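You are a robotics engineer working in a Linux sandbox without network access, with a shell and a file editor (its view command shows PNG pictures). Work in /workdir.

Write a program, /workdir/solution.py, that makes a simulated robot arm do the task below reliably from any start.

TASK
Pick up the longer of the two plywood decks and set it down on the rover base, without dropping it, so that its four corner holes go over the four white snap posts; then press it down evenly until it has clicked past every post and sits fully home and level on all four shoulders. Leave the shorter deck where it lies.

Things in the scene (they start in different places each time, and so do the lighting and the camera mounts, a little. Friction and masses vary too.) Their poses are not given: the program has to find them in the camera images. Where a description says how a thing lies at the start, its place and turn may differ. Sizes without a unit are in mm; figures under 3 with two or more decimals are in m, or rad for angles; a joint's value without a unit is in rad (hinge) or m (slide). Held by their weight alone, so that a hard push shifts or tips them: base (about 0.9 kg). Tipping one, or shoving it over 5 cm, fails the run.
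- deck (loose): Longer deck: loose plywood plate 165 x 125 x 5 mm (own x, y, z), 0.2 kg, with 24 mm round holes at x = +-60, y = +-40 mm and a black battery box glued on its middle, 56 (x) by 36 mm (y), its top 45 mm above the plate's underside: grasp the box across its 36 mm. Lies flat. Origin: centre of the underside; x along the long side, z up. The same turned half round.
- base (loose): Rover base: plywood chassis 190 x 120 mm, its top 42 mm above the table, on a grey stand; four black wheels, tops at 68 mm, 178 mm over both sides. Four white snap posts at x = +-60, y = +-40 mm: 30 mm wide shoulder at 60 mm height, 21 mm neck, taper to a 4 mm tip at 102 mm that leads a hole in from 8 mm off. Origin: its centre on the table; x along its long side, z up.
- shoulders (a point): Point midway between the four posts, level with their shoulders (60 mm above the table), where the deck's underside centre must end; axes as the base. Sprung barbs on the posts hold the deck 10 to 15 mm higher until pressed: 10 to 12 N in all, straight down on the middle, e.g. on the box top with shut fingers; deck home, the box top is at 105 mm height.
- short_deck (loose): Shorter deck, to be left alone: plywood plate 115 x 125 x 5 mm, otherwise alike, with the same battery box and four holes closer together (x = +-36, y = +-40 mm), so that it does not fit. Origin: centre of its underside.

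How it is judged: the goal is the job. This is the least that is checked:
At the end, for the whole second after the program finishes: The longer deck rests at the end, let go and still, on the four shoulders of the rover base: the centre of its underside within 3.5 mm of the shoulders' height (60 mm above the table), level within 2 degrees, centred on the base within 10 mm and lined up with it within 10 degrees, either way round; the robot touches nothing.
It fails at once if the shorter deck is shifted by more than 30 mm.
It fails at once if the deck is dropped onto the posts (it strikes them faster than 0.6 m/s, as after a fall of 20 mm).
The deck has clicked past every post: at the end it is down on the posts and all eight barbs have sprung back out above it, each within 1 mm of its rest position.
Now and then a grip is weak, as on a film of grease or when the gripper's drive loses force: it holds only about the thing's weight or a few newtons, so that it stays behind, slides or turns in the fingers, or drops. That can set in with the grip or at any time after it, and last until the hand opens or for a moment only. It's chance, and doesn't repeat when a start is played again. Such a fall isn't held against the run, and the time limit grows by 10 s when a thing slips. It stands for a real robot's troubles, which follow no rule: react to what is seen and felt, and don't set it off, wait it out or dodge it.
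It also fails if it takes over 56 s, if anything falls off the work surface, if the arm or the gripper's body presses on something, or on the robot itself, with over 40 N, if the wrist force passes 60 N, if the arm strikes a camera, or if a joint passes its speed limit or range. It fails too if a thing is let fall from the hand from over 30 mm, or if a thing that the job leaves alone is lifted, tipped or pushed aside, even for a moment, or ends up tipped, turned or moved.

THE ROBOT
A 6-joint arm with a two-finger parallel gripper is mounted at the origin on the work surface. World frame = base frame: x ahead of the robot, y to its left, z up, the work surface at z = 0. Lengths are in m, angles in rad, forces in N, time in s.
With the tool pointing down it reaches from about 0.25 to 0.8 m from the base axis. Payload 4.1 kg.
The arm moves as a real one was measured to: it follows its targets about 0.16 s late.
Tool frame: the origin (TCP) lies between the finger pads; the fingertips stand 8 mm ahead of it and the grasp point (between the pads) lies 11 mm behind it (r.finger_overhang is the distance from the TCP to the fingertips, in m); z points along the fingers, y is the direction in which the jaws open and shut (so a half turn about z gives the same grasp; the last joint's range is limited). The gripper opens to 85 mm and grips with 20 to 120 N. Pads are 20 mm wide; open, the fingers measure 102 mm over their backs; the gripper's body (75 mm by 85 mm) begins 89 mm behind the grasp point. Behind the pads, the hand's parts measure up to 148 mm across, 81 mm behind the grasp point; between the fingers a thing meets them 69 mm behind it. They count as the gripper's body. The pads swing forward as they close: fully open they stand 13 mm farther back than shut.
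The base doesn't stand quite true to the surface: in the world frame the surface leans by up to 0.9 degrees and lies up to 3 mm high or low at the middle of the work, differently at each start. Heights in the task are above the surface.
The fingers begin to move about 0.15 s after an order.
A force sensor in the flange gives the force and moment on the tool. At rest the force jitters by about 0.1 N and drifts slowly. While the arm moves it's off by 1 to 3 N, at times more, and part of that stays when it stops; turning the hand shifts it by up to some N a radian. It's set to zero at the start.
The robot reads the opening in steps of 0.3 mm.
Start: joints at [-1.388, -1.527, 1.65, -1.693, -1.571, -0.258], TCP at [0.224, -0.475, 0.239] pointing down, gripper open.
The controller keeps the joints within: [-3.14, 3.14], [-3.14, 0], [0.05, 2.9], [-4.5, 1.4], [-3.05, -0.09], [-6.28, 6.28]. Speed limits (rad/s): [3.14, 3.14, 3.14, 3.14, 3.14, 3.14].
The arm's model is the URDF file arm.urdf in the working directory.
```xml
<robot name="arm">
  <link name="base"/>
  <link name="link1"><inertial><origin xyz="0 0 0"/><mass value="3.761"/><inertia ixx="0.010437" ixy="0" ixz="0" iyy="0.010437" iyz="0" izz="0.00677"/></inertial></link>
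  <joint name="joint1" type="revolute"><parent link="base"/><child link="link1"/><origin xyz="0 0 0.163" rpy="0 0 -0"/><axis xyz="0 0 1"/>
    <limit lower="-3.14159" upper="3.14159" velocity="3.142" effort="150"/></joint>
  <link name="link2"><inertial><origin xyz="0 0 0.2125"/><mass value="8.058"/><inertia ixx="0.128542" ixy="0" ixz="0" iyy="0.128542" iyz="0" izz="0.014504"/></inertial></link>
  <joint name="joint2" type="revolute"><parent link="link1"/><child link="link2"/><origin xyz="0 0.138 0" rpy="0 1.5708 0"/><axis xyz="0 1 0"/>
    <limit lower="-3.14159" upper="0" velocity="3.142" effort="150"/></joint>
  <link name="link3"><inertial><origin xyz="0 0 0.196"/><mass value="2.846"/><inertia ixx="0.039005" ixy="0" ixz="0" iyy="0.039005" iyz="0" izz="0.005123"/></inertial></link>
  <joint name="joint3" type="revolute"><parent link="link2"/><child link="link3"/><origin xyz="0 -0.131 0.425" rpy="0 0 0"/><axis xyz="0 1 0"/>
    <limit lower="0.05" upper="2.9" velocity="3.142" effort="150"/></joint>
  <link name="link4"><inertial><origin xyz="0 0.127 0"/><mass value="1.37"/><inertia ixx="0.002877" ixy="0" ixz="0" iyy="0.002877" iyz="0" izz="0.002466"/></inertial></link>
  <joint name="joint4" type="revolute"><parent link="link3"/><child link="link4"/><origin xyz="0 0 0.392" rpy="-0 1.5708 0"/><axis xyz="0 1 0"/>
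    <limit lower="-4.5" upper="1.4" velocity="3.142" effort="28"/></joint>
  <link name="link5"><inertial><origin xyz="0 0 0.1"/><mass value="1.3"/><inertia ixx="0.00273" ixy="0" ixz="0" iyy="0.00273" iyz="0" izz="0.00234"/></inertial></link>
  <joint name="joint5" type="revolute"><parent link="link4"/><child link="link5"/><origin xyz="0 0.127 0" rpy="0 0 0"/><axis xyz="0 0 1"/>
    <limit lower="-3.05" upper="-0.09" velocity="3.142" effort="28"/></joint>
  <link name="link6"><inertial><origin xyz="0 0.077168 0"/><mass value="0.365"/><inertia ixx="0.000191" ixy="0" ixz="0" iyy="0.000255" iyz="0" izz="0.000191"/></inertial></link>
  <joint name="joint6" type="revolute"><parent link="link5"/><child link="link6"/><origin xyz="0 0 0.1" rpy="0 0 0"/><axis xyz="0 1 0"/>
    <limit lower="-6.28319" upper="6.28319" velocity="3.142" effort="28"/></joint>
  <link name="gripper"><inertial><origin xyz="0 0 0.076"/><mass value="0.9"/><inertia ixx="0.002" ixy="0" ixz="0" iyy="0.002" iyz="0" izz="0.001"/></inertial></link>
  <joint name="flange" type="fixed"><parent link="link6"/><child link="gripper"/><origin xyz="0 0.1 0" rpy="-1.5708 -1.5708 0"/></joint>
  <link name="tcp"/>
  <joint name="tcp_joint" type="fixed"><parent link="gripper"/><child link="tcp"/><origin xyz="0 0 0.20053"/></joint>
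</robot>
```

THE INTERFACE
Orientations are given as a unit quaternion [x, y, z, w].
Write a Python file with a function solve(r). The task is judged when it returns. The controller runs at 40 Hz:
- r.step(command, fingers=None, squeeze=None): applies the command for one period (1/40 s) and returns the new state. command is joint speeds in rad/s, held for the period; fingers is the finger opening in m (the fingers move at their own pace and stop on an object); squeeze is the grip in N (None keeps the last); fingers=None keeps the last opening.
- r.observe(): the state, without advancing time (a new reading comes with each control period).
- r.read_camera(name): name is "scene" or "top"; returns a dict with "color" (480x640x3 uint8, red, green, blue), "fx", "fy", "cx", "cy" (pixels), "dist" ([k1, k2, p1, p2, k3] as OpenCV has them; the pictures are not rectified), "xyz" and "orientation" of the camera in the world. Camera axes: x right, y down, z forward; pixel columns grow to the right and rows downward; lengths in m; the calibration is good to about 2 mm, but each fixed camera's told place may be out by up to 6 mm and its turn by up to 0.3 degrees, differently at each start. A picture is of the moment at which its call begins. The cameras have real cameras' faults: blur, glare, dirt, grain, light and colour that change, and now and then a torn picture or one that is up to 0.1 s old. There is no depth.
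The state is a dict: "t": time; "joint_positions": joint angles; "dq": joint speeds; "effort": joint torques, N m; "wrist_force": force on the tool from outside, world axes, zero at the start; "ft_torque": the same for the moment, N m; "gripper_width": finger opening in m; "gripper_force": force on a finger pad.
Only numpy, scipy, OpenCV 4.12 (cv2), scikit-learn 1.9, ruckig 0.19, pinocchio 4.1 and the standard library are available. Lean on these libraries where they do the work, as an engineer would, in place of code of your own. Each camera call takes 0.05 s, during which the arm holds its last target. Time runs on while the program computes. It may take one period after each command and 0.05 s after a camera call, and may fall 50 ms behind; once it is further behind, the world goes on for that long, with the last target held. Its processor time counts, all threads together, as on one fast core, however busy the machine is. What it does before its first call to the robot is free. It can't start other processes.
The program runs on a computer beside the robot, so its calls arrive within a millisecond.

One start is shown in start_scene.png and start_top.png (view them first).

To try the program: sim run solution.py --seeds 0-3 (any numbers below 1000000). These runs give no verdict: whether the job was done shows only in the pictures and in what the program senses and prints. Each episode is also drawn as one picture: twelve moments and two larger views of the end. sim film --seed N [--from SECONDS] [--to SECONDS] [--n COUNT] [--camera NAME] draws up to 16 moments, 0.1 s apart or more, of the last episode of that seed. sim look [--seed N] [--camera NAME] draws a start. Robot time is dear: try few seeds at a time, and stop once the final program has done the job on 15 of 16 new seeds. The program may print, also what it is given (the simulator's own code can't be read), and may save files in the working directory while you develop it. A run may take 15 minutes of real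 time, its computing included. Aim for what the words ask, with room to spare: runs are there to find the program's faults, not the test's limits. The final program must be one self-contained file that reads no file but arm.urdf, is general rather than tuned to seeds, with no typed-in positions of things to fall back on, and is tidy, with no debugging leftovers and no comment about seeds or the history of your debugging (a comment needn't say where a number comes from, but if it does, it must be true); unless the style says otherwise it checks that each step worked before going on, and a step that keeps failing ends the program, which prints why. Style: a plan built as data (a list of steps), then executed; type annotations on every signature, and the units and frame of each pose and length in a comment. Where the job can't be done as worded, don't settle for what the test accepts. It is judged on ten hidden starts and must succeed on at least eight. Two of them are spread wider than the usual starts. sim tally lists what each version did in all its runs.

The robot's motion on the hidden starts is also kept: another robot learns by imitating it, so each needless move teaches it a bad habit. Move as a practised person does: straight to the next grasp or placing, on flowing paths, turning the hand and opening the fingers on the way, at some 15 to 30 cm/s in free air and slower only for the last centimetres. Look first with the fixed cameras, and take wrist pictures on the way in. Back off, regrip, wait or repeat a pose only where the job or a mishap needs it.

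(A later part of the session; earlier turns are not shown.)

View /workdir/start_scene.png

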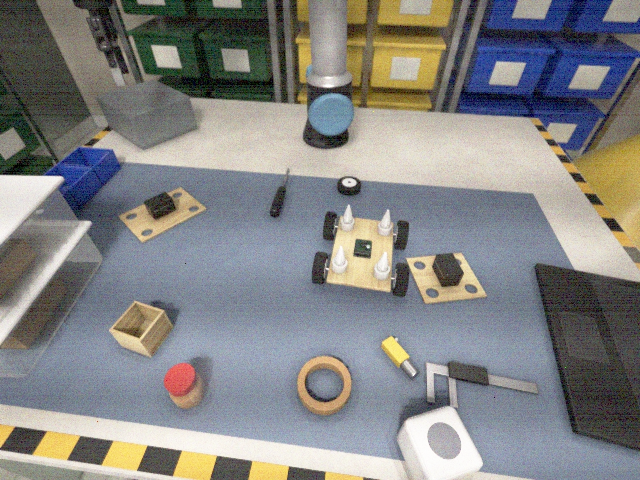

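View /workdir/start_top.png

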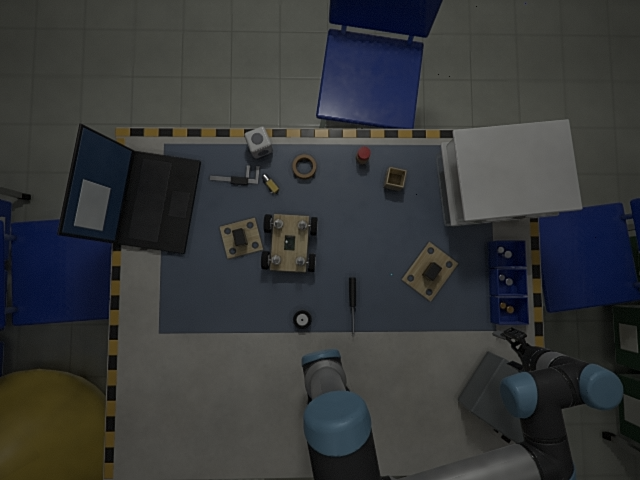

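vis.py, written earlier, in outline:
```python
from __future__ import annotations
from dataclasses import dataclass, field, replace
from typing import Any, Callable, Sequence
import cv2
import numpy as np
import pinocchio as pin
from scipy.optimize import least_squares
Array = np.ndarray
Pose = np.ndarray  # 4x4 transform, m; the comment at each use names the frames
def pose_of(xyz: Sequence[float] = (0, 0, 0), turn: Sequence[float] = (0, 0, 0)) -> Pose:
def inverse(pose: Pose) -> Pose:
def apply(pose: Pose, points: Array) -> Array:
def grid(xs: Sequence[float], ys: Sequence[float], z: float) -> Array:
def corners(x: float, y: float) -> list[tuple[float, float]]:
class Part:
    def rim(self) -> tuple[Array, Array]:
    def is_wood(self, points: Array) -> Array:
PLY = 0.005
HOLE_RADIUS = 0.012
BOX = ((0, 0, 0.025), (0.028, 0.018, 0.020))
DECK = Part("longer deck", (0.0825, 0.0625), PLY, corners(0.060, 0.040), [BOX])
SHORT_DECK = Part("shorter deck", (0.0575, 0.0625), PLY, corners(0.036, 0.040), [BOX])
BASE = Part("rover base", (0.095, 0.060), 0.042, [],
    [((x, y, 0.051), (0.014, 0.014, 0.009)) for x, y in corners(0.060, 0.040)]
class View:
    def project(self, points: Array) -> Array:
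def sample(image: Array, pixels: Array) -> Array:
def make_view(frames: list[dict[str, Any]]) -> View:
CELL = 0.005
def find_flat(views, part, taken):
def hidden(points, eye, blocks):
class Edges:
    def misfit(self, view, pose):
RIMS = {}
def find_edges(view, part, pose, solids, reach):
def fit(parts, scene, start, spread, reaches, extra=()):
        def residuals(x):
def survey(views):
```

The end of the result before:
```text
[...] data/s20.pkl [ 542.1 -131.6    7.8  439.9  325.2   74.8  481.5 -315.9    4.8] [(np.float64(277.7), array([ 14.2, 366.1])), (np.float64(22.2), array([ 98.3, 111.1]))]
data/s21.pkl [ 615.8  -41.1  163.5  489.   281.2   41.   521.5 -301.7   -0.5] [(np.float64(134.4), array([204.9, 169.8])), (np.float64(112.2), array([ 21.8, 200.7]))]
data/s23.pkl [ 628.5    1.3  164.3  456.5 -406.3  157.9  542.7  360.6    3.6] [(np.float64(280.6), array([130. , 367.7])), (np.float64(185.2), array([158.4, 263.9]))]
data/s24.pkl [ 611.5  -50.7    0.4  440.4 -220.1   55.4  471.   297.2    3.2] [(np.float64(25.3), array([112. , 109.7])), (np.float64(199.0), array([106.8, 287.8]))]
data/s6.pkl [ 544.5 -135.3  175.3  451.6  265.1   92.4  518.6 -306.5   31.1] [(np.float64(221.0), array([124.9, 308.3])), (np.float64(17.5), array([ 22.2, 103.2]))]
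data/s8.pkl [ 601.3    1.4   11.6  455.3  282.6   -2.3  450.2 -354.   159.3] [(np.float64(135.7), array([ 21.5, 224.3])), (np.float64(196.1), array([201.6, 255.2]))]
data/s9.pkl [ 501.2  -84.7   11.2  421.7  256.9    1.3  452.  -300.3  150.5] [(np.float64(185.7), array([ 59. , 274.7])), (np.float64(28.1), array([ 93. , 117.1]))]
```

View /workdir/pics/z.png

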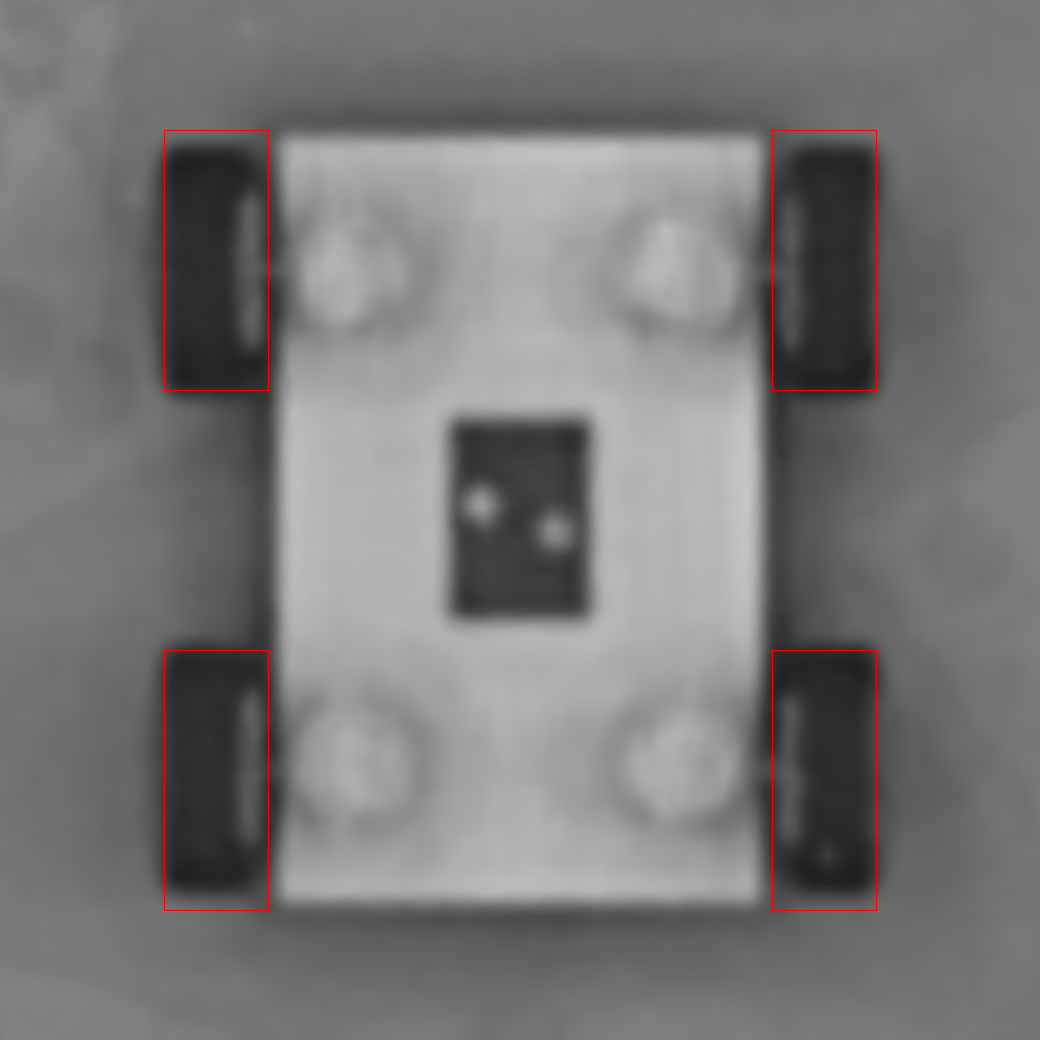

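```bash
cd /workdir; cat > proto.py <<'E'
import sys; sys.path.insert(0,'/workdir')
from vis import *
import ruckig, pickle
DT=0.025
GRIP=pose_of((0,0,0.019),(np.pi,0,0))
HALF=pose_of(turn=(0,0,np.pi))
def profile(length,v,a):
    inp=ruckig.InputParameter(1); inp.target_position=[1.0]; inp.current_position=[0.]
    inp.max_velocity=[v]; inp.max_acceleration=[a]; inp.max_jerk=[a*6]
    tr=ruckig.Trajectory(1); ruckig.Ruckig(1).calculate(inp,tr)
    return np.array([tr.at_time(t)[0][0] for t in np.arange(DT,tr.duration+DT,DT)])
class Arm:
    def __init__(s,r):
        s.r=r; s.m=pin.buildModelFromUrdf('arm.urdf'); s.d=s.m.createData(); s.f=s.m.getFrameId('tcp')
        s.state=r.observe(); s.q=np.array(s.state['joint_positions']); s.log=[]; s.tag=''
    def fk(s,q):
        pin.framesForwardKinematics(s.m,s.d,q); return s.d.oMf[s.f].homogeneous.copy()
    def tcp(s): return s.fk(np.array(s.state['joint_positions']))
    def drive(s,pose,fingers=None,squeeze=None):
        q=s.q.copy()
        for _ in range(3):
            e=pin.log6(inverse(s.fk(q))@pose).vector
            q+=np.linalg.solve(pin.computeFrameJacobian(s.m,s.d,q,s.f),e)
        v=(q-s.q)/DT; v/=max(1,abs(v).max()/2.5); s.q+=v*DT
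        s.state=s.r.step(v,fingers,squeeze); s.log.append((s.tag,s.state,s.fk(s.q),s.tcp()))
    def move(s,legs,fingers=None):
        start=prev=s.fk(s.q); tr=[]; end=0
        for goal,speed,lead in legs:
            d=goal[:3,3]-prev[:3,3]; w=pin.log3(goal[:3,:3]@prev[:3,:3].T)
            L=max(np.linalg.norm(d),1e-4); A=max(np.linalg.norm(w),1e-4)
            p=profile(1,min(speed/L,1.4/A),min(0.8/L,4/A)); b=max(end-int(lead/DT),0); end=b+len(p); tr.append((b,p,d,w)); prev=goal
        for k in range(max(b+len(p) for b,p,_,_ in tr)):
            T=start.copy()
            for b,p,d,w in tr:
                u=0 if k<b else p[min(k-b,len(p)-1)]
                T[:3,3]+=u*d; T[:3,:3]=pin.exp3(u*w)@T[:3,:3]
            s.drive(T,fingers)
    def hold(s,t,fingers=None,squeeze=None):
        T=s.fk(s.q)
        for _ in range(int(t/DT)): s.drive(T,fingers,squeeze)
def up(T,h): return pose_of((0,0,h))@T
def near(T,tool): return T if (T@GRIP)[:3,0]@tool[:3,0]>0 else T@HALF
def solve(r):
    a=Arm(r); shots={}
    def look(tag,n):
        fr={c:[r.read_camera(c) for _ in range(n)] for c in ('scene','top')}
        shots[tag]=(fr,r.observe()); return [make_view(fr[c]) for c in fr]
    x,match,edges,(vs,ps),sc,st=survey(look('survey',3))
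    base,deck,_=ps
    deck=near(deck,a.tcp()); g=deck@GRIP
    a.tag='reach'; a.move([(up(g,0.105),0.3,0),(g,0.2,0.45)],0.065)
    a.tag='grasp'; a.hold(0.8,0.0,30)
    base=near(base,g); home=base@pose_of((0,0,.06))@GRIP
    a.tag='carry'; a.move([(up(g,0.13),0.25,0),(up(home,0.06),0.28,0.45)])
    a.tag='settle'; a.hold(0.4)
    v2=look('hover',2); v2=[replace(v,wood=w.wood) for v,w in zip(vs,v2)]
    tool=a.tcp(); guess=tool@inverse(GRIP)
    hand=[((0,0,-.03),(.014,.045,.04)),((0,0,-.13),(.04,.07,.075)),((0,0,-.3),(.05,.05,.12))]
    x,match,_=fit([DECK],lambda x:(v2,[guess@pose_of(x[:3],x[3:])]),np.zeros(6),np.array([.005,.005,.005,.01,.03,.01]),(5,3,2),[(tool,hand)])
    print(x*1e3,match)
    seen=guess@pose_of(x[:3])
    home[:3,3]+=guess[:3,3]-seen[:3,3]
    f0=np.mean([l[1]['wrist_force'] for l in a.log[-5:]],0)
    a.tag='down'; a.move([(up(home,0.045),0.05,0),(up(home,0.02),0.05,0.3),(up(home,0.005),0.015,0.2)])
    a.tag='press'; T=a.fk(a.q)
    for k in range(200):
        T=up(T,-0.004*DT); a.drive(T)
        if a.state['wrist_force'][2]-f0[2]>18: break
    a.tag='hold'; a.hold(0.5)
    a.tag='open'; a.hold(0.5,0.06)
    a.tag='up'; a.move([(up(T,0.09),0.2,0)]); a.hold(0.3)
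    look('end',2)
    pickle.dump(dict(log=a.log,shots=shots,home=home,base=base,deck=deck,vs=[(v.pose,v.swell) for v in vs]),open('data/p_%d.pkl'%(vs[0].pose[2,3]*1e5),'wb'))
E
sim run proto.py --seeds 0; ls data/p_* pics
```

```text
seed 0: ran (13.21 s, 0.23 s of it while the program computed)
  peaks (forces smoothed over 0.04 s; joint_speed as a share of its limit): {'wrist_N': 20.26, 'joint_speed': 0.18}
  printed:
    [  2.1193107   -0.29882446   2.16029426   1.49963725 -13.0131004
      -1.52868124] [[0.74025974]
     [0.07692308]]
seed 0 drawn, picture: /workdir/pics/film_15_0.png
1 run
data/p_56764.pkl

pics:
c0_scene.png
c0_top.png
c1_scene.png
c1_top.png
film_15_0.png
look_1.png
look_2.png
m_scene.png
m_top.png
z.png
```

View /workdir/pics/film_15_0.png

```bash
cd /workdir; cat > t3.py <<'E'
import pickle
from vis import *
np.set_printoptions(precision=2,suppress=True,linewidth=200)
d=pickle.load(open('data/p_56764.pkl','rb'))
h=d['home'][:3,3]
for i,(tag,s,c,m) in enumerate(d['log']):
    if (tag in('reach','carry','up') and i%5) or (tag in ('open','grasp','down') and i%2): continue
    print(tag,'%.3f'%s['t'],(c[:3,3]-h)*1e3,(m[:3,3]-c[:3,3])*1e3,s['wrist_force'],s['ft_torque'],'%.1f %.1f'%(s['gripper_width']*1e3,s['gripper_force']))
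rows=[]
for tag in ('hover','end'):
    fr=d['shots'][tag][0]; a=fr['scene'][0]['color'][190:370,210:430]; b=fr['top'][0]['color'][165:255,265:375]
    row=[]
    for im in (a,b):
        w=im[...,0].astype(float)-im[...,2]; w=np.clip(w*1.8+70,0,255).astype(np.uint8)
        row+=[cv2.resize(x,(495,405),interpolation=cv2.INTER_CUBIC) for x in (im[...,::-1],np.dstack([w]*3))]
    rows.append(np.hstack(row))
cv2.imwrite('pics/z.png',np.vstack(rows))
E
python t3.py
```

View /workdir/pics/z.png

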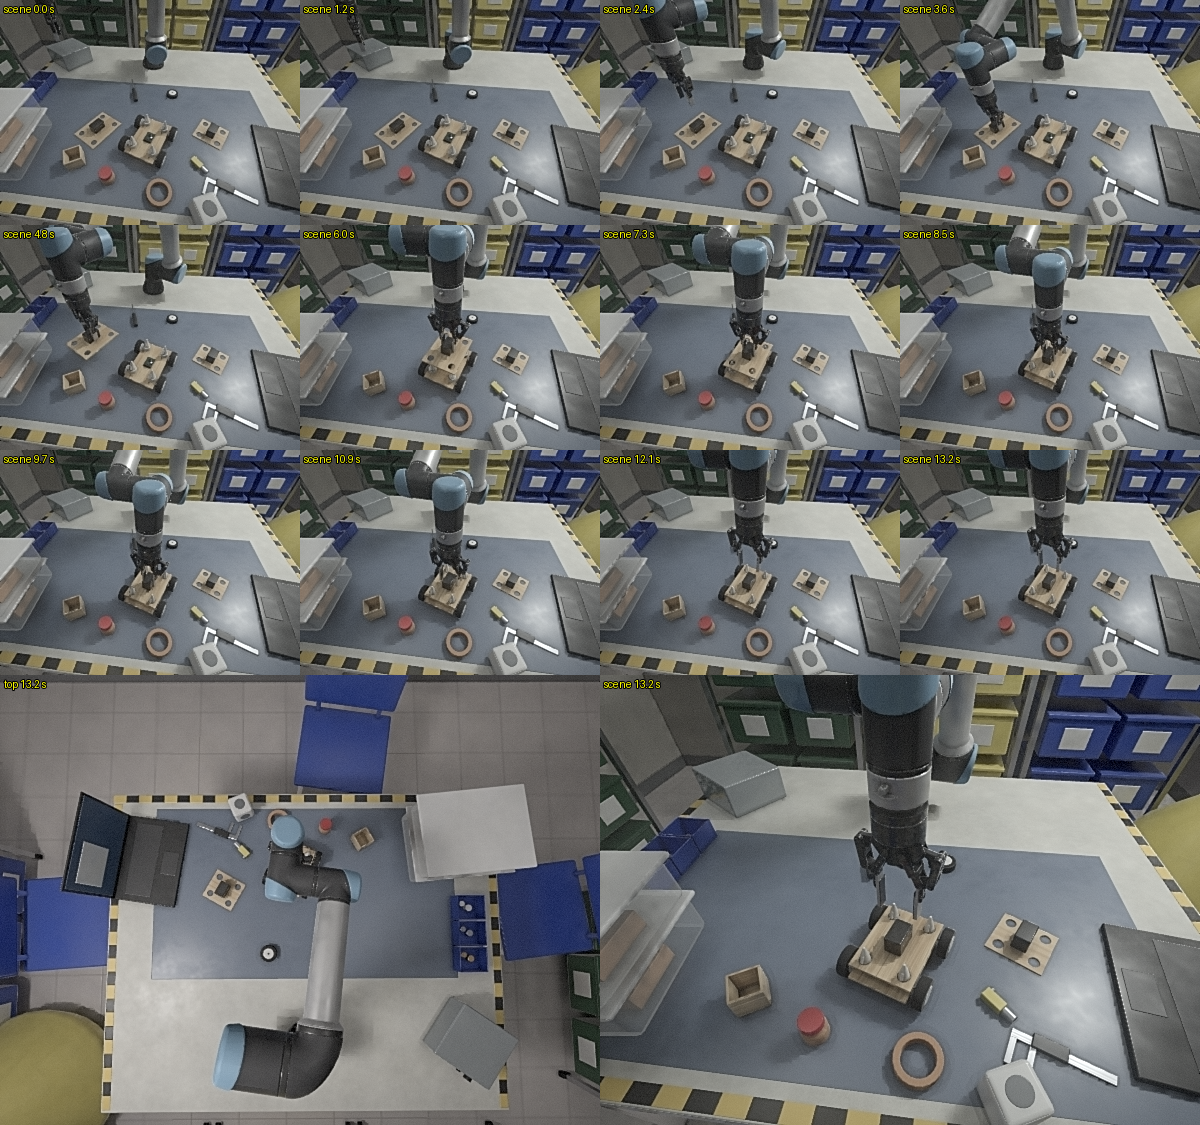

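```text
reach 0.558 [-421.97 -520.82  161.56] [ 0.01 -0.02  0.01] [-0.29 -0.12  0.07] [-0.    0.01  0.01] 85.4 0.0
reach 0.683 [-419.89 -519.25  160.91] [-1.93 -1.51  0.63] [-0.42 -0.18  0.11] [-0.01  0.02  0.01] 85.4 0.0
reach 0.808 [-409.9  -511.66  157.81] [-9.57 -7.33  2.99] [-1.07 -0.66 -0.03] [-0.07  0.08 -0.  ] 68.4 0.0
reach 0.933 [-390.26 -496.75  151.7 ] [-20.12 -15.45   6.27] [-1.45 -0.81 -0.77] [-0.07  0.13  0.  ] 64.9 0.0
reach 1.058 [-363.03 -476.07  143.23] [-29.33 -22.7    9.19] [-1.61 -0.    0.1 ] [-0.06  0.11  0.01] 64.9 0.0
reach 1.183 [-334.04 -454.07  134.21] [-33.03 -25.76  10.38] [-0.96 -0.11 -0.16] [-0.01  0.08  0.  ] 64.9 0.0
reach 1.308 [-305.05 -432.05  125.2 ] [-33.82 -26.52  10.66] [-2.7   0.63 -0.53] [0.   0.06 0.02] 64.9 0.0
reach 1.433 [-276.05 -410.04  116.18] [-33.97 -26.66  10.69] [-1.53 -0.63 -0.23] [0.   0.05 0.  ] 64.9 0.0
reach 1.558 [-247.06 -388.03  107.17] [-34.   -26.78  10.81] [-2.87  0.56 -0.07] [-0.01  0.09  0.02] 64.9 0.0
reach 1.683 [-218.07 -366.02   98.15] [-34.05 -26.77  10.81] [-2.79 -0.02 -0.21] [-0.02  0.1   0.02] 64.9 0.0
reach 1.808 [-189.08 -344.01   89.13] [-34.09 -26.79  10.85] [-2.81  0.36 -0.58] [-0.    0.07  0.01] 64.9 0.0
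reach 1.933 [-160.09 -322.     80.12] [-34.11 -26.81  10.87] [-2.3   0.24  0.45] [-0.01  0.1   0.03] 64.9 0.0
reach 2.058 [-131.1  -299.99   71.1 ] [-34.16 -26.82  10.91] [-3.46 -0.17 -0.25] [-0.03  0.12  0.02] 64.9 0.0
reach 2.183 [-102.14 -278.01   62.1 ] [-34.12 -26.8   10.89] [-4.38  0.04 -0.09] [-0.02  0.11  0.02] 64.9 0.0
reach 2.308 [ -75.76 -257.98   53.79] [-31.71 -24.95  10.3 ] [-3.4   0.4   0.73] [-0.01  0.07  0.03] 64.9 0.0
reach 2.433 [ -57.72 -244.28   44.  ] [-23.67 -18.68  11.53] [-3.55  0.36 -0.32] [0.06 0.06 0.04] 64.9 0.0
reach 2.558 [ -49.31 -237.9    26.06] [-12.93 -10.33  19.18] [-3.52  0.19  0.94] [0.05 0.04 0.03] 64.9 0.0
reach 2.683 [ -47.97 -236.88    1.92] [-4.01 -3.39 26.53] [-4.11 -0.25 -0.07] [0.02 0.07 0.03] 64.9 0.0
reach 2.808 [ -47.97 -236.88  -23.07] [-0.64 -0.8  28.96] [-4.16 -0.42 -0.15] [-0.02  0.13  0.03] 64.9 0.0
reach 2.933 [ -47.97 -236.88  -45.38] [ 0.11 -0.23 26.95] [-3.76  0.3   0.11] [-0.02  0.11  0.01] 64.9 0.0
reach 3.058 [ -47.97 -236.88  -57.47] [ 0.07 -0.08 17.15] [-3.49 -0.23 -0.41] [-0.03  0.12  0.02] 64.9 0.0
reach 3.183 [ -47.97 -236.88  -59.75] [-0.11  0.1   5.95] [-4.47 -0.74 -0.81] [-0.04  0.14  0.03] 64.9 0.0
grasp 3.258 [ -47.97 -236.88  -59.75] [-0.1   0.02  2.38] [-4.17 -0.08 -0.07] [-0.01  0.13  0.02] 64.9 0.0
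grasp 3.308 [ -47.97 -236.88  -59.75] [-0.11  0.07  1.19] [-4.4  -0.46 -0.4 ] [-0.03  0.14  0.04] 64.9 0.0
grasp 3.358 [ -47.97 -236.88  -59.75] [-0.07  0.06  0.59] [-4.83 -0.59 -0.09] [-0.03  0.16  0.03] 64.9 0.0
grasp 3.408 [ -47.97 -236.88  -59.75] [-0.   -0.01  0.36] [-5.   -0.53 -0.05] [-0.03  0.15  0.03] 59.0 0.0
grasp 3.458 [ -47.97 -236.88  -59.75] [-0.    0.04  0.19] [-4.91 -0.18  0.26] [-0.02  0.15  0.03] 51.7 0.0
grasp 3.508 [ -47.97 -236.88  -59.75] [0.02 0.   0.11] [-4.85 -0.15  0.01] [-0.03  0.17  0.04] 44.1 0.0
grasp 3.558 [ -47.97 -236.88  -59.75] [0.14 0.07 0.13] [-4.61  0.7   0.66] [0.13 0.09 0.03] 36.4 0.0
grasp 3.608 [ -47.97 -236.88  -59.75] [ 0.17 -0.1   0.33] [-5.61  0.13  1.8 ] [0.09 0.4  0.05] 34.7 32.3
grasp 3.658 [ -47.97 -236.88  -59.75] [ 0.17 -0.08  0.32] [-5.21 -0.21  3.1 ] [0.02 0.31 0.03] 34.7 32.4
grasp 3.708 [ -47.97 -236.88  -59.75] [ 0.19 -0.08  0.33] [-5.38 -0.13  3.15] [0.03 0.34 0.03] 34.7 32.4
grasp 3.758 [ -47.97 -236.88  -59.75] [ 0.17 -0.06  0.27] [-5.4  -0.12  3.31] [0.02 0.34 0.04] 34.7 32.4
grasp 3.808 [ -47.97 -236.88  -59.75] [ 0.22 -0.14  0.38] [-5.52 -0.16  3.07] [0.03 0.35 0.04] 34.7 32.4
grasp 3.858 [ -47.97 -236.88  -59.75] [ 0.22 -0.09  0.34] [-5.41 -0.16  3.51] [0.03 0.34 0.03] 34.7 32.4
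grasp 3.908 [ -47.97 -236.88  -59.75] [ 0.23 -0.08  0.37] [-5.26  0.1   3.26] [0.03 0.36 0.04] 34.7 32.4
grasp 3.958 [ -47.97 -236.88  -59.75] [ 0.19 -0.09  0.33] [-5.2  -0.22  3.49] [0.04 0.34 0.04] 34.7 32.4
grasp 4.008 [ -47.97 -236.88  -59.75] [ 0.2  -0.11  0.36] [-5.22  0.09  3.35] [0.02 0.36 0.04] 34.7 32.4
carry 4.058 [ -47.97 -236.88  -59.65] [ 0.19 -0.08  0.21] [-5.34 -0.03  3.46] [0.03 0.35 0.03] 34.7 32.4
carry 4.183 [ -47.97 -236.88  -55.46] [ 0.02 -0.01 -3.84] [-4.78 -0.41 -3.18] [-0.03  0.15  0.03] 34.7 31.8
carry 4.308 [ -47.97 -236.88  -40.05] [ -0.32   0.16 -15.36] [-4.22 -0.39 -4.68] [-0.04  0.14  0.04] 34.7 31.8
carry 4.433 [ -47.97 -236.88  -13.27] [ -0.3    0.14 -28.4 ] [-4.58  0.16 -3.85] [-0.02  0.13  0.02] 34.7 31.8
carry 4.558 [ -47.97 -236.88   17.83] [ -0.03   0.05 -35.36] [-3.88  0.6  -4.17] [-0.05  0.14  0.02] 34.7 31.8
carry 4.683 [ -47.65 -235.36   46.07] [ -0.08  -1.57 -34.21] [-4.81 -1.86 -2.19] [-0.07  0.14  0.03] 34.7 31.8
carry 4.808 [ -45.48 -225.11   63.55] [ -1.7   -9.96 -23.99] [-4.71 -1.71 -2.  ] [-0.15  0.16  0.03] 34.7 31.9
carry 4.933 [ -40.75 -202.72   68.75] [ -4.45 -22.95 -10.29] [-4.34 -0.76 -1.73] [-0.21  0.19  0.04] 34.7 31.9
carry 5.058 [ -33.98 -170.71   67.98] [ -6.99 -34.68  -1.71] [-4.54 -2.3  -2.6 ] [-0.22  0.19  0.03] 34.7 31.9
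carry 5.183 [ -26.74 -136.5    66.8 ] [ -7.96 -39.4    0.63] [-5.2  -2.45 -2.93] [-0.11  0.17  0.03] 34.7 31.8
carry 5.308 [ -19.5  -102.27   65.62] [ -8.18 -40.46   1.07] [-4.2  -1.66 -3.67] [-0.07  0.14  0.03] 34.7 31.8
carry 5.433 [-12.27 -68.05  64.45] [ -8.25 -40.68   1.15] [-4.99 -1.32 -2.87] [-0.07  0.16  0.03] 34.7 31.8
carry 5.558 [ -5.47 -35.9   63.34] [ -7.88 -38.77   1.08] [-5.23 -0.82 -1.83] [-0.02  0.17  0.03] 34.7 31.8
carry 5.683 [ -0.67 -13.2   62.56] [ -6.   -29.7    0.78] [-4.98 -0.27 -2.14] [0.05 0.15 0.03] 34.7 31.8
carry 5.808 [ 1.56 -2.65 62.2 ] [ -3.4  -16.4    0.32] [-5.02  0.49 -2.66] [0.14 0.15 0.05] 34.7 31.8
carry 5.933 [ 1.91 -1.   62.14] [-1.19 -5.22 -0.05] [-4.83 -0.14 -2.57] [0.07 0.15 0.03] 34.7 31.8
settle 5.983 [ 1.91 -1.   62.14] [-0.73 -2.78 -0.17] [-5.43 -0.16 -2.14] [0.05 0.15 0.06] 34.7 31.8
settle 6.008 [ 1.91 -1.   62.14] [-0.56 -2.04 -0.21] [-5.4  -0.04 -2.65] [0.04 0.17 0.04] 34.7 31.8
settle 6.033 [ 1.91 -1.   62.14] [-0.43 -1.48 -0.18] [-5.36 -0.37 -2.7 ] [0.02 0.17 0.04] 34.7 31.8
settle 6.058 [ 1.91 -1.   62.14] [-0.35 -1.08 -0.23] [-5.45 -0.5  -2.72] [-0.01  0.18  0.04] 34.7 31.8
settle 6.083 [ 1.91 -1.   62.14] [-0.28 -0.76 -0.22] [-5.5  -0.26 -3.15] [-0.02  0.16  0.05] 34.7 31.8
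settle 6.108 [ 1.91 -1.   62.14] [-0.24 -0.51 -0.23] [-5.59 -0.56 -2.84] [-0.03  0.17  0.04] 34.7 31.8
settle 6.133 [ 1.91 -1.   62.14] [-0.21 -0.35 -0.27] [-5.72 -0.79 -3.07] [-0.03  0.19  0.05] 34.7 31.8
settle 6.158 [ 1.91 -1.   62.14] [-0.19 -0.24 -0.25] [-5.52 -0.58 -2.96] [-0.03  0.17  0.04] 34.7 31.8
settle 6.183 [ 1.91 -1.   62.14] [-0.17 -0.15 -0.27] [-5.51 -0.76 -2.82] [-0.03  0.17  0.03] 34.7 31.8
settle 6.208 [ 1.91 -1.   62.14] [-0.17 -0.13 -0.29] [-5.43 -0.92 -3.03] [-0.06  0.17  0.04] 34.7 31.8
settle 6.233 [ 1.91 -1.   62.14] [-0.16 -0.06 -0.26] [-5.45 -0.98 -2.85] [-0.06  0.17  0.05] 34.7 31.8
settle 6.258 [ 1.91 -1.   62.14] [-0.15 -0.06 -0.24] [-5.39 -0.91 -3.02] [-0.05  0.18  0.03] 34.7 31.8
settle 6.283 [ 1.91 -1.   62.14] [-0.13 -0.01 -0.28] [-5.65 -0.87 -3.2 ] [-0.06  0.17  0.04] 34.7 31.8
settle 6.308 [ 1.91 -1.   62.14] [-0.15 -0.   -0.28] [-5.5  -0.88 -3.14] [-0.06  0.18  0.05] 34.7 31.8
settle 6.333 [ 1.91 -1.   62.14] [-0.14  0.06 -0.27] [-5.24 -0.93 -3.07] [-0.05  0.17  0.06] 34.7 31.8
settle 6.358 [ 1.91 -1.   62.14] [-0.16  0.04 -0.27] [-5.3  -0.89 -3.09] [-0.04  0.18  0.04] 34.7 31.8
down 6.608 [ 1.9  -1.   62.04] [-0.11  0.03 -0.16] [-5.22 -0.68 -3.15] [-0.05  0.17  0.04] 34.7 31.8
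down 6.658 [ 1.82 -0.96 61.35] [-0.03 -0.03  0.53] [-5.34 -0.72 -2.79] [-0.06  0.17  0.04] 34.7 31.8
down 6.708 [ 1.63 -0.86 59.64] [ 0.17 -0.1   2.13] [-5.35 -0.72 -2.84] [-0.05  0.17  0.02] 34.7 31.8
down 6.758 [ 1.37 -0.72 57.28] [ 0.41 -0.23  3.96] [-5.67 -0.82 -2.3 ] [-0.06  0.18  0.05] 34.7 31.8
down 6.808 [ 1.09 -0.57 54.8 ] [ 0.58 -0.29  5.37] [-5.65 -1.18 -2.48] [-0.06  0.19  0.04] 34.7 31.8
down 6.858 [ 0.82 -0.43 52.31] [ 0.66 -0.35  6.21] [-5.67 -0.74 -2.2 ] [-0.04  0.17  0.05] 34.7 31.8
down 6.908 [ 0.54 -0.28 49.5 ] [ 0.68 -0.41  6.98] [-5.89 -0.52 -1.56] [-0.04  0.16  0.05] 34.7 31.8
down 6.958 [ 0.28 -0.15 45.95] [ 0.72 -0.38  8.22] [-5.96 -1.22 -1.99] [-0.06  0.19  0.04] 34.7 31.8
down 7.008 [ 0.09 -0.05 42.12] [ 0.67 -0.34  9.48] [-5.59 -1.33 -2.2 ] [-0.05  0.19  0.04] 34.7 31.8
down 7.058 [ 0.01 -0.01 38.95] [ 0.5  -0.24  9.56] [-5.81 -0.82 -1.85] [-0.03  0.18  0.05] 34.7 31.8
down 7.108 [-0.    0.   36.35] [ 0.28 -0.17  8.85] [-5.91 -0.35 -2.08] [-0.04  0.19  0.05] 34.7 31.8
down 7.158 [ 0.   -0.   33.85] [ 0.1  -0.06  8.16] [-5.21 -0.52 -1.54] [-0.06  0.17  0.03] 34.7 31.8
down 7.208 [ 0.   -0.   31.35] [-0.02 -0.01  7.68] [-5.54 -0.56 -2.65] [-0.03  0.18  0.06] 34.7 31.8
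down 7.258 [-0.    0.   28.85] [-0.08 -0.01  7.43] [-5.44 -0.72 -2.8 ] [-0.05  0.16  0.04] 34.7 31.8
down 7.308 [ 0.   -0.   26.35] [-0.09  0.05  7.3 ] [-5.16 -1.32 -2.58] [-0.06  0.17  0.05] 34.7 31.8
down 7.358 [-0.    0.   23.87] [-0.11  0.04  7.21] [-5.41 -1.06 -2.25] [-0.04  0.18  0.05] 34.7 31.8
down 7.408 [ 0.    0.   21.59] [-0.12  0.06  6.98] [-5.6  -0.92 -2.23] [-0.05  0.17  0.03] 34.7 31.8
down 7.458 [ 0.   -0.   19.73] [-0.12  0.07  6.35] [-5.4  -0.85 -2.52] [-0.06  0.17  0.03] 34.7 31.8
down 7.508 [ 0.    0.   18.61] [-0.13  0.03  5.14] [-5.32 -0.2  -2.5 ] [-0.03  0.16  0.05] 34.7 31.8
down 7.558 [ 0.   -0.   17.84] [-0.13  0.02  3.89] [-5.11 -0.46 -2.44] [-0.04  0.16  0.04] 34.7 31.8
down 7.608 [ 0.    0.   17.09] [-0.1   0.    3.03] [-3.68 -1.17 -1.63] [-0.24 -0.33  0.06] 34.7 32.0
down 7.658 [ 0.    0.   16.34] [ 0.13 -0.09  2.74] [-2.55 -1.5  -0.54] [-0.34 -0.65  0.05] 34.7 32.0
down 7.708 [-0.    0.   15.59] [ 0.32 -0.15  2.64] [-2.4  -1.51 -0.2 ] [-0.38 -0.75  0.05] 34.7 32.1
down 7.758 [-0.   -0.   14.84] [ 0.32 -0.17  2.58] [-2.65 -1.25 -0.04] [-0.31 -0.6   0.04] 34.7 32.1
down 7.808 [ 0.   -0.   14.09] [ 0.35 -0.16  2.56] [-3.68 -1.3   3.11] [-0.23 -0.24  0.04] 34.7 32.4
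down 7.858 [ 0.   -0.   13.34] [ 0.38 -0.13  2.7 ] [-4.36 -1.28  5.37] [-0.16 -0.02  0.04] 34.7 32.5
down 7.908 [ 0.   -0.   12.59] [ 0.44 -0.08  2.85] [-4.76 -0.89  6.44] [-0.11  0.07  0.04] 34.7 32.7
down 7.958 [ 0.    0.   11.84] [ 0.48 -0.13  2.92] [-5.47 -1.18  7.52] [-0.1   0.16  0.04] 34.7 32.8
down 8.008 [-0.    0.   11.09] [ 0.54 -0.12  3.05] [-5.72 -1.14  8.99] [-0.06  0.26  0.05] 34.7 32.9
down 8.058 [ 0.   -0.   10.34] [ 0.59 -0.09  3.15] [-5.47 -0.75  9.94] [-0.03  0.33  0.05] 34.7 33.0
down 8.108 [-0.    0.    9.59] [ 0.64 -0.08  3.27] [-5.77 -0.68 11.22] [0.   0.43 0.04] 34.7 33.2
down 8.158 [-0.    0.    8.84] [ 0.53 -0.03  3.21] [-5.6  -0.56  4.07] [0.03 0.05 0.02] 34.7 32.6
down 8.208 [ 0.   -0.    8.09] [ 0.38 -0.02  2.79] [-4.06 -0.94  2.68] [-0.06 -0.35  0.03] 34.7 32.3
down 8.258 [0.   0.   7.34] [ 0.34 -0.04  2.65] [-4.   -1.45  2.48] [-0.15 -0.24  0.04] 34.7 32.3
down 8.308 [ 0.   -0.    6.59] [ 0.32 -0.07  2.61] [-4.75 -1.54  2.9 ] [-0.17 -0.2   0.03] 34.7 32.3
down 8.358 [0.   0.   5.84] [ 0.33 -0.07  2.58] [-4.49 -2.09  2.74] [-0.18 -0.2   0.03] 34.7 32.3
down 8.408 [-0.    0.    5.19] [ 0.32 -0.07  2.5 ] [-4.74 -1.51  2.53] [-0.16 -0.2   0.05] 34.7 32.3
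down 8.458 [0. 0. 5.] [ 0.31 -0.09  1.9 ] [-4.28 -1.31  0.7 ] [-0.15 -0.25  0.04] 34.7 32.1
press 8.508 [-0.   0.   4.9] [ 0.13 -0.03  1.12] [-3.19 -0.75 -6.33] [-0.23 -0.6   0.03] 34.7 31.5
press 8.533 [-0.   0.   4.8] [-0.08 -0.02  0.69] [-4.89 -0.5  -7.58] [-0.08 -0.02  0.04] 34.7 31.3
press 8.558 [-0.   0.   4.7] [-0.3   0.02  0.34] [-4.89 -0.65 -7.12] [-0.08 -0.03  0.05] 34.7 31.3
press 8.583 [-0.   0.   4.6] [-0.35  0.05  0.18] [-4.33 -0.88 -6.62] [-0.18 -0.19  0.04] 34.7 31.4
press 8.608 [-0.   0.   4.5] [-0.35  0.05  0.08] [-5.76 -1.17 -4.9 ] [-0.11  0.2   0.04] 34.7 31.6
press 8.633 [-0.   0.   4.4] [-0.32  0.03  0.14] [-5.73 -1.15 -4.3 ] [-0.1   0.22  0.04] 34.7 31.6
press 8.658 [-0.   0.   4.3] [-0.3   0.04  0.14] [-5.83 -1.1  -3.6 ] [-0.09  0.21  0.05] 34.7 31.7
press 8.683 [-0.   0.   4.2] [-0.25  0.04  0.17] [-5.75 -0.96 -3.13] [-0.08  0.18  0.04] 34.7 31.7
press 8.708 [-0.   0.   4.1] [-0.23  0.05  0.23] [-5.53 -1.1  -2.6 ] [-0.06  0.17  0.04] 34.7 31.8
press 8.733 [-0. -0.  4.] [-0.19  0.03  0.3 ] [-5.23 -0.88 -2.37] [-0.07  0.17  0.05] 34.7 31.8
press 8.758 [-0.   0.   3.9] [-0.19  0.04  0.26] [-5.25 -0.71 -2.39] [-0.06  0.16  0.05] 34.7 31.8
press 8.783 [-0.   0.   3.8] [-0.15  0.02  0.33] [-5.22 -0.79 -2.4 ] [-0.04  0.16  0.04] 34.7 31.8
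press 8.808 [-0.   0.   3.7] [-0.13  0.03  0.37] [-5.41 -0.95 -2.3 ] [-0.04  0.17  0.04] 34.7 31.8
press 8.833 [0.  0.  3.6] [-0.15  0.03  0.34] [-5.57 -0.87 -2.36] [-0.05  0.18  0.04] 34.7 31.8
press 8.858 [-0.   0.   3.5] [-0.15  0.07  0.34] [-5.46 -0.89 -2.45] [-0.04  0.19  0.03] 34.7 31.8
press 8.883 [-0.   0.   3.4] [-0.14  0.02  0.35] [-5.54 -0.76 -2.51] [-0.04  0.17  0.04] 34.7 31.8
press 8.908 [0.  0.  3.3] [-0.14  0.08  0.35] [-5.49 -1.02 -2.2 ] [-0.04  0.17  0.03] 34.7 31.8
press 8.933 [0.  0.  3.2] [-0.15  0.07  0.33] [-5.85 -0.87 -2.36] [-0.04  0.17  0.04] 34.7 31.8
press 8.958 [-0.   0.   3.1] [-0.14  0.04  0.35] [-5.47 -1.1  -2.2 ] [-0.05  0.18  0.05] 34.7 31.8
press 8.983 [-0. -0.  3.] [-0.12  0.04  0.34] [-5.78 -1.19 -1.97] [-0.06  0.17  0.03] 34.7 31.8
press 9.008 [0.  0.  2.9] [-0.13  0.04  0.38] [-5.74 -1.09 -2.13] [-0.07  0.18  0.04] 34.7 31.8
press 9.033 [-0.   0.   2.8] [-0.18  0.    0.3 ] [-5.66 -1.31 -2.02] [-0.05  0.18  0.04] 34.7 31.8
press 9.058 [0.  0.  2.7] [-0.14  0.04  0.33] [-6.   -1.12 -2.34] [-0.06  0.18  0.04] 34.7 31.8
press 9.083 [-0.   0.   2.6] [-0.12  0.02  0.37] [-6.16 -1.28 -2.22] [-0.07  0.19  0.04] 34.7 31.8
press 9.108 [-0.   0.   2.5] [-0.14  0.03  0.35] [-5.99 -1.36 -2.33] [-0.06  0.17  0.03] 34.7 31.8
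press 9.133 [-0.   0.   2.4] [-0.15  0.02  0.34] [-6.02 -1.05 -1.68] [-0.06  0.2   0.04] 34.7 31.9
press 9.158 [-0.   0.   2.3] [-0.11  0.03  0.37] [-6.17 -0.65 -0.15] [-0.06  0.33  0.04] 34.7 32.1
press 9.183 [-0.   0.   2.2] [-0.09  0.02  0.43] [-6.69 -0.89  1.02] [-0.11  0.42  0.03] 34.7 32.2
press 9.208 [ 0.  -0.   2.1] [-0.05  0.    0.55] [-7.12 -1.06  1.96] [-0.11  0.56  0.02] 34.7 32.3
press 9.233 [-0.  0.  2.] [-0.01 -0.02  0.62] [-7.37 -0.87  2.99] [-0.12  0.63  0.02] 34.7 32.4
press 9.258 [-0.   0.   1.9] [ 0.01 -0.01  0.66] [-7.68 -0.92  4.11] [-0.14  0.73  0.02] 34.7 32.5
press 9.283 [-0.   0.   1.8] [ 0.04 -0.01  0.76] [-7.74 -0.83  5.18] [-0.11  0.82  0.04] 34.7 32.6
press 9.308 [-0.   0.   1.7] [0.08 0.01 0.88] [-8.03 -1.11  6.02] [-0.11  0.91  0.04] 34.7 32.7
press 9.333 [-0.   0.   1.6] [ 0.13 -0.01  0.98] [-8.23 -0.65  6.92] [-0.11  0.97  0.06] 34.7 32.8
press 9.358 [-0.   0.   1.5] [ 0.14 -0.04  1.03] [-8.47 -0.5   7.77] [-0.12  1.07  0.03] 34.7 32.9
press 9.383 [0.  0.  1.4] [ 0.18 -0.    1.12] [-8.58 -0.47  8.63] [-0.09  1.15  0.05] 34.7 33.0
press 9.408 [-0.   0.   1.3] [ 0.2  -0.05  1.2 ] [-9.23 -0.61  9.81] [-0.11  1.28  0.04] 34.7 33.1
press 9.433 [0.  0.  1.2] [ 0.22 -0.03  1.25] [-9.41 -0.85 10.69] [-0.08  1.36  0.04] 34.7 33.2
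press 9.458 [-0.   0.   1.1] [ 0.29 -0.05  1.39] [-9.74 -0.71 11.67] [-0.1   1.45  0.04] 34.7 33.3
press 9.483 [-0. -0.  1.] [ 0.32 -0.04  1.48] [-9.82 -0.77 12.5 ] [-0.11  1.53  0.04] 34.7 33.4
press 9.508 [-0.   0.   0.9] [ 0.34 -0.06  1.53] [-10.13  -0.61  13.28] [-0.09  1.63  0.04] 34.7 33.5
press 9.533 [-0.   0.   0.8] [ 0.37 -0.03  1.65] [-10.26  -0.84  14.22] [-0.09  1.7   0.05] 34.7 33.6
press 9.558 [-0.   0.   0.7] [ 0.39 -0.07  1.7 ] [-10.68  -0.51  15.46] [-0.09  1.81  0.05] 34.7 33.7
hold 9.583 [-0.   0.   0.7] [ 0.48 -0.11  1.73] [-11.23  -0.73  16.45] [-0.08  1.9   0.06] 34.7 33.8
hold 9.608 [-0.   0.   0.7] [ 0.45 -0.03  1.67] [-11.31  -0.81  17.35] [-0.07  1.99  0.05] 34.7 33.9
hold 9.633 [0.  0.  0.7] [ 0.48 -0.06  1.67] [-11.57  -0.59  17.85] [-0.08  2.06  0.06] 34.7 33.9
hold 9.658 [-0.   0.   0.7] [ 0.5  -0.05  1.65] [-11.78  -1.02  18.35] [-0.09  2.08  0.05] 34.7 34.0
hold 9.683 [0.  0.  0.7] [ 0.53 -0.06  1.65] [-11.81  -0.89  18.6 ] [-0.1   2.11  0.05] 34.7 34.0
hold 9.708 [-0.   0.   0.7] [ 0.58 -0.06  1.69] [-11.89  -0.8   18.68] [-0.09  2.14  0.06] 34.7 34.0
hold 9.733 [-0.   0.   0.7] [ 0.56 -0.06  1.66] [-12.03  -0.79  18.87] [-0.09  2.15  0.04] 34.7 34.0
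hold 9.758 [-0.   0.   0.7] [ 0.59 -0.08  1.68] [-12.06  -1.05  19.12] [-0.09  2.17  0.04] 34.7 34.1
hold 9.783 [-0.   0.   0.7] [ 0.57 -0.09  1.63] [-12.08  -1.    19.03] [-0.09  2.17  0.05] 34.7 34.1
hold 9.808 [-0.   0.   0.7] [ 0.57 -0.1   1.65] [-12.12  -1.06  19.27] [-0.09  2.18  0.04] 34.7 34.1
hold 9.833 [-0.   0.   0.7] [ 0.6  -0.09  1.67] [-12.11  -1.07  19.37] [-0.09  2.19  0.05] 34.7 34.1
hold 9.858 [-0.   0.   0.7] [ 0.58 -0.07  1.64] [-12.39  -0.9   19.16] [-0.09  2.19  0.06] 34.7 34.1
hold 9.883 [-0.   0.   0.7] [ 0.58 -0.06  1.65] [-12.03  -1.06  19.15] [-0.1   2.2   0.05] 34.7 34.1
hold 9.908 [-0.   0.   0.7] [ 0.6  -0.07  1.69] [-12.18  -1.06  19.35] [-0.09  2.2   0.05] 34.7 34.1
hold 9.933 [-0.   0.   0.7] [ 0.55 -0.08  1.62] [-12.31  -0.85  19.26] [-0.09  2.21  0.05] 34.7 34.1
hold 9.958 [-0.   0.   0.7] [ 0.59 -0.08  1.66] [-12.    -1.03  19.51] [-0.09  2.22  0.04] 34.7 34.1
hold 9.983 [-0.   0.   0.7] [ 0.59 -0.06  1.66] [-12.07  -0.86  19.34] [-0.09  2.21  0.06] 34.7 34.1
hold 10.008 [-0.   0.   0.7] [ 0.58 -0.09  1.66] [-12.1   -1.    19.51] [-0.09  2.21  0.04] 34.7 34.1
hold 10.033 [-0.   0.   0.7] [ 0.59 -0.1   1.64] [-12.05  -0.92  19.29] [-0.09  2.21  0.06] 34.7 34.1
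hold 10.058 [-0.   0.   0.7] [ 0.59 -0.08  1.67] [-11.8   -0.71  19.51] [-0.08  2.21  0.05] 34.7 34.1
open 10.108 [0.  0.  0.7] [ 0.59 -0.1   1.63] [-12.39  -0.85  19.49] [-0.09  2.21  0.04] 34.7 34.1
open 10.158 [-0.   0.   0.7] [ 0.6  -0.07  1.66] [-12.06  -0.86  19.52] [-0.09  2.21  0.06] 34.7 34.1
open 10.208 [-0.  -0.   0.7] [ 0.57 -0.09  1.65] [-12.08  -0.9   19.34] [-0.08  2.22  0.05] 34.7 34.1
open 10.258 [-0.   0.   0.7] [0.27 0.03 0.83] [-6.08 -1.27 -0.21] [-0.07  0.21  0.04] 40.6 0.0
open 10.308 [-0.   0.   0.7] [0.04 0.02 0.26] [-5.37 -1.62  0.03] [-0.06  0.18  0.04] 48.2 0.0
open 10.358 [-0.   0.   0.7] [0.06 0.02 0.13] [-5.34 -1.57  0.54] [-0.06  0.17  0.04] 55.5 0.0
open 10.408 [-0.   0.   0.7] [0.02 0.02 0.04] [-5.54 -1.26  0.42] [-0.05  0.18  0.04] 59.7 0.0
open 10.458 [-0.   0.   0.7] [0.04 0.04 0.03] [-5.39 -1.31  0.54] [-0.06  0.17  0.03] 60.0 0.0
open 10.508 [-0.   0.   0.7] [0.02 0.02 0.03] [-5.36 -1.08  0.43] [-0.05  0.16  0.04] 60.0 0.0
open 10.558 [-0.   0.   0.7] [0.03 0.03 0.02] [-5.6  -1.09  0.52] [-0.06  0.16  0.03] 60.0 0.0
up 10.633 [-0.   -0.    1.04] [ 0.04  0.01 -0.29] [-5.36 -1.27  0.56] [-0.05  0.16  0.04] 60.0 0.0
up 10.758 [-0.   -0.    7.07] [-0.05  0.04 -5.71] [-5.9  -1.36  0.17] [-0.05  0.18  0.05] 60.0 0.0
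up 10.883 [-0.    0.   24.65] [ -0.16  -0.   -17.51] [-5.51 -0.86 -0.66] [-0.05  0.18  0.05] 60.0 0.0
up 11.008 [ 0.    0.   49.03] [ -0.05   0.05 -26.49] [-5.43 -1.22 -1.2 ] [-0.05  0.17  0.04] 60.0 0.0
up 11.133 [ 0.    0.   72.47] [  0.21  -0.02 -27.6 ] [-5.82 -1.4  -0.07] [-0.05  0.19  0.04] 60.0 0.0
up 11.258 [-0.  0. 87.] [  0.38  -0.02 -19.57] [-6.12 -1.57  0.44] [-0.05  0.18  0.04] 60.0 0.0
up 11.383 [-0.    0.   90.64] [ 0.35 -0.   -7.67] [-5.78 -0.88  0.66] [-0.05  0.19  0.04] 60.0 0.0
up 11.508 [-0.   0.  90.7] [ 0.21  0.   -1.69] [-5.45 -0.83 -0.59] [-0.04  0.18  0.03] 60.0 0.0
up 11.633 [-0.   0.  90.7] [ 0.07  0.02 -0.31] [-5.67 -0.9   0.15] [-0.04  0.19  0.04] 60.0 0.0
```

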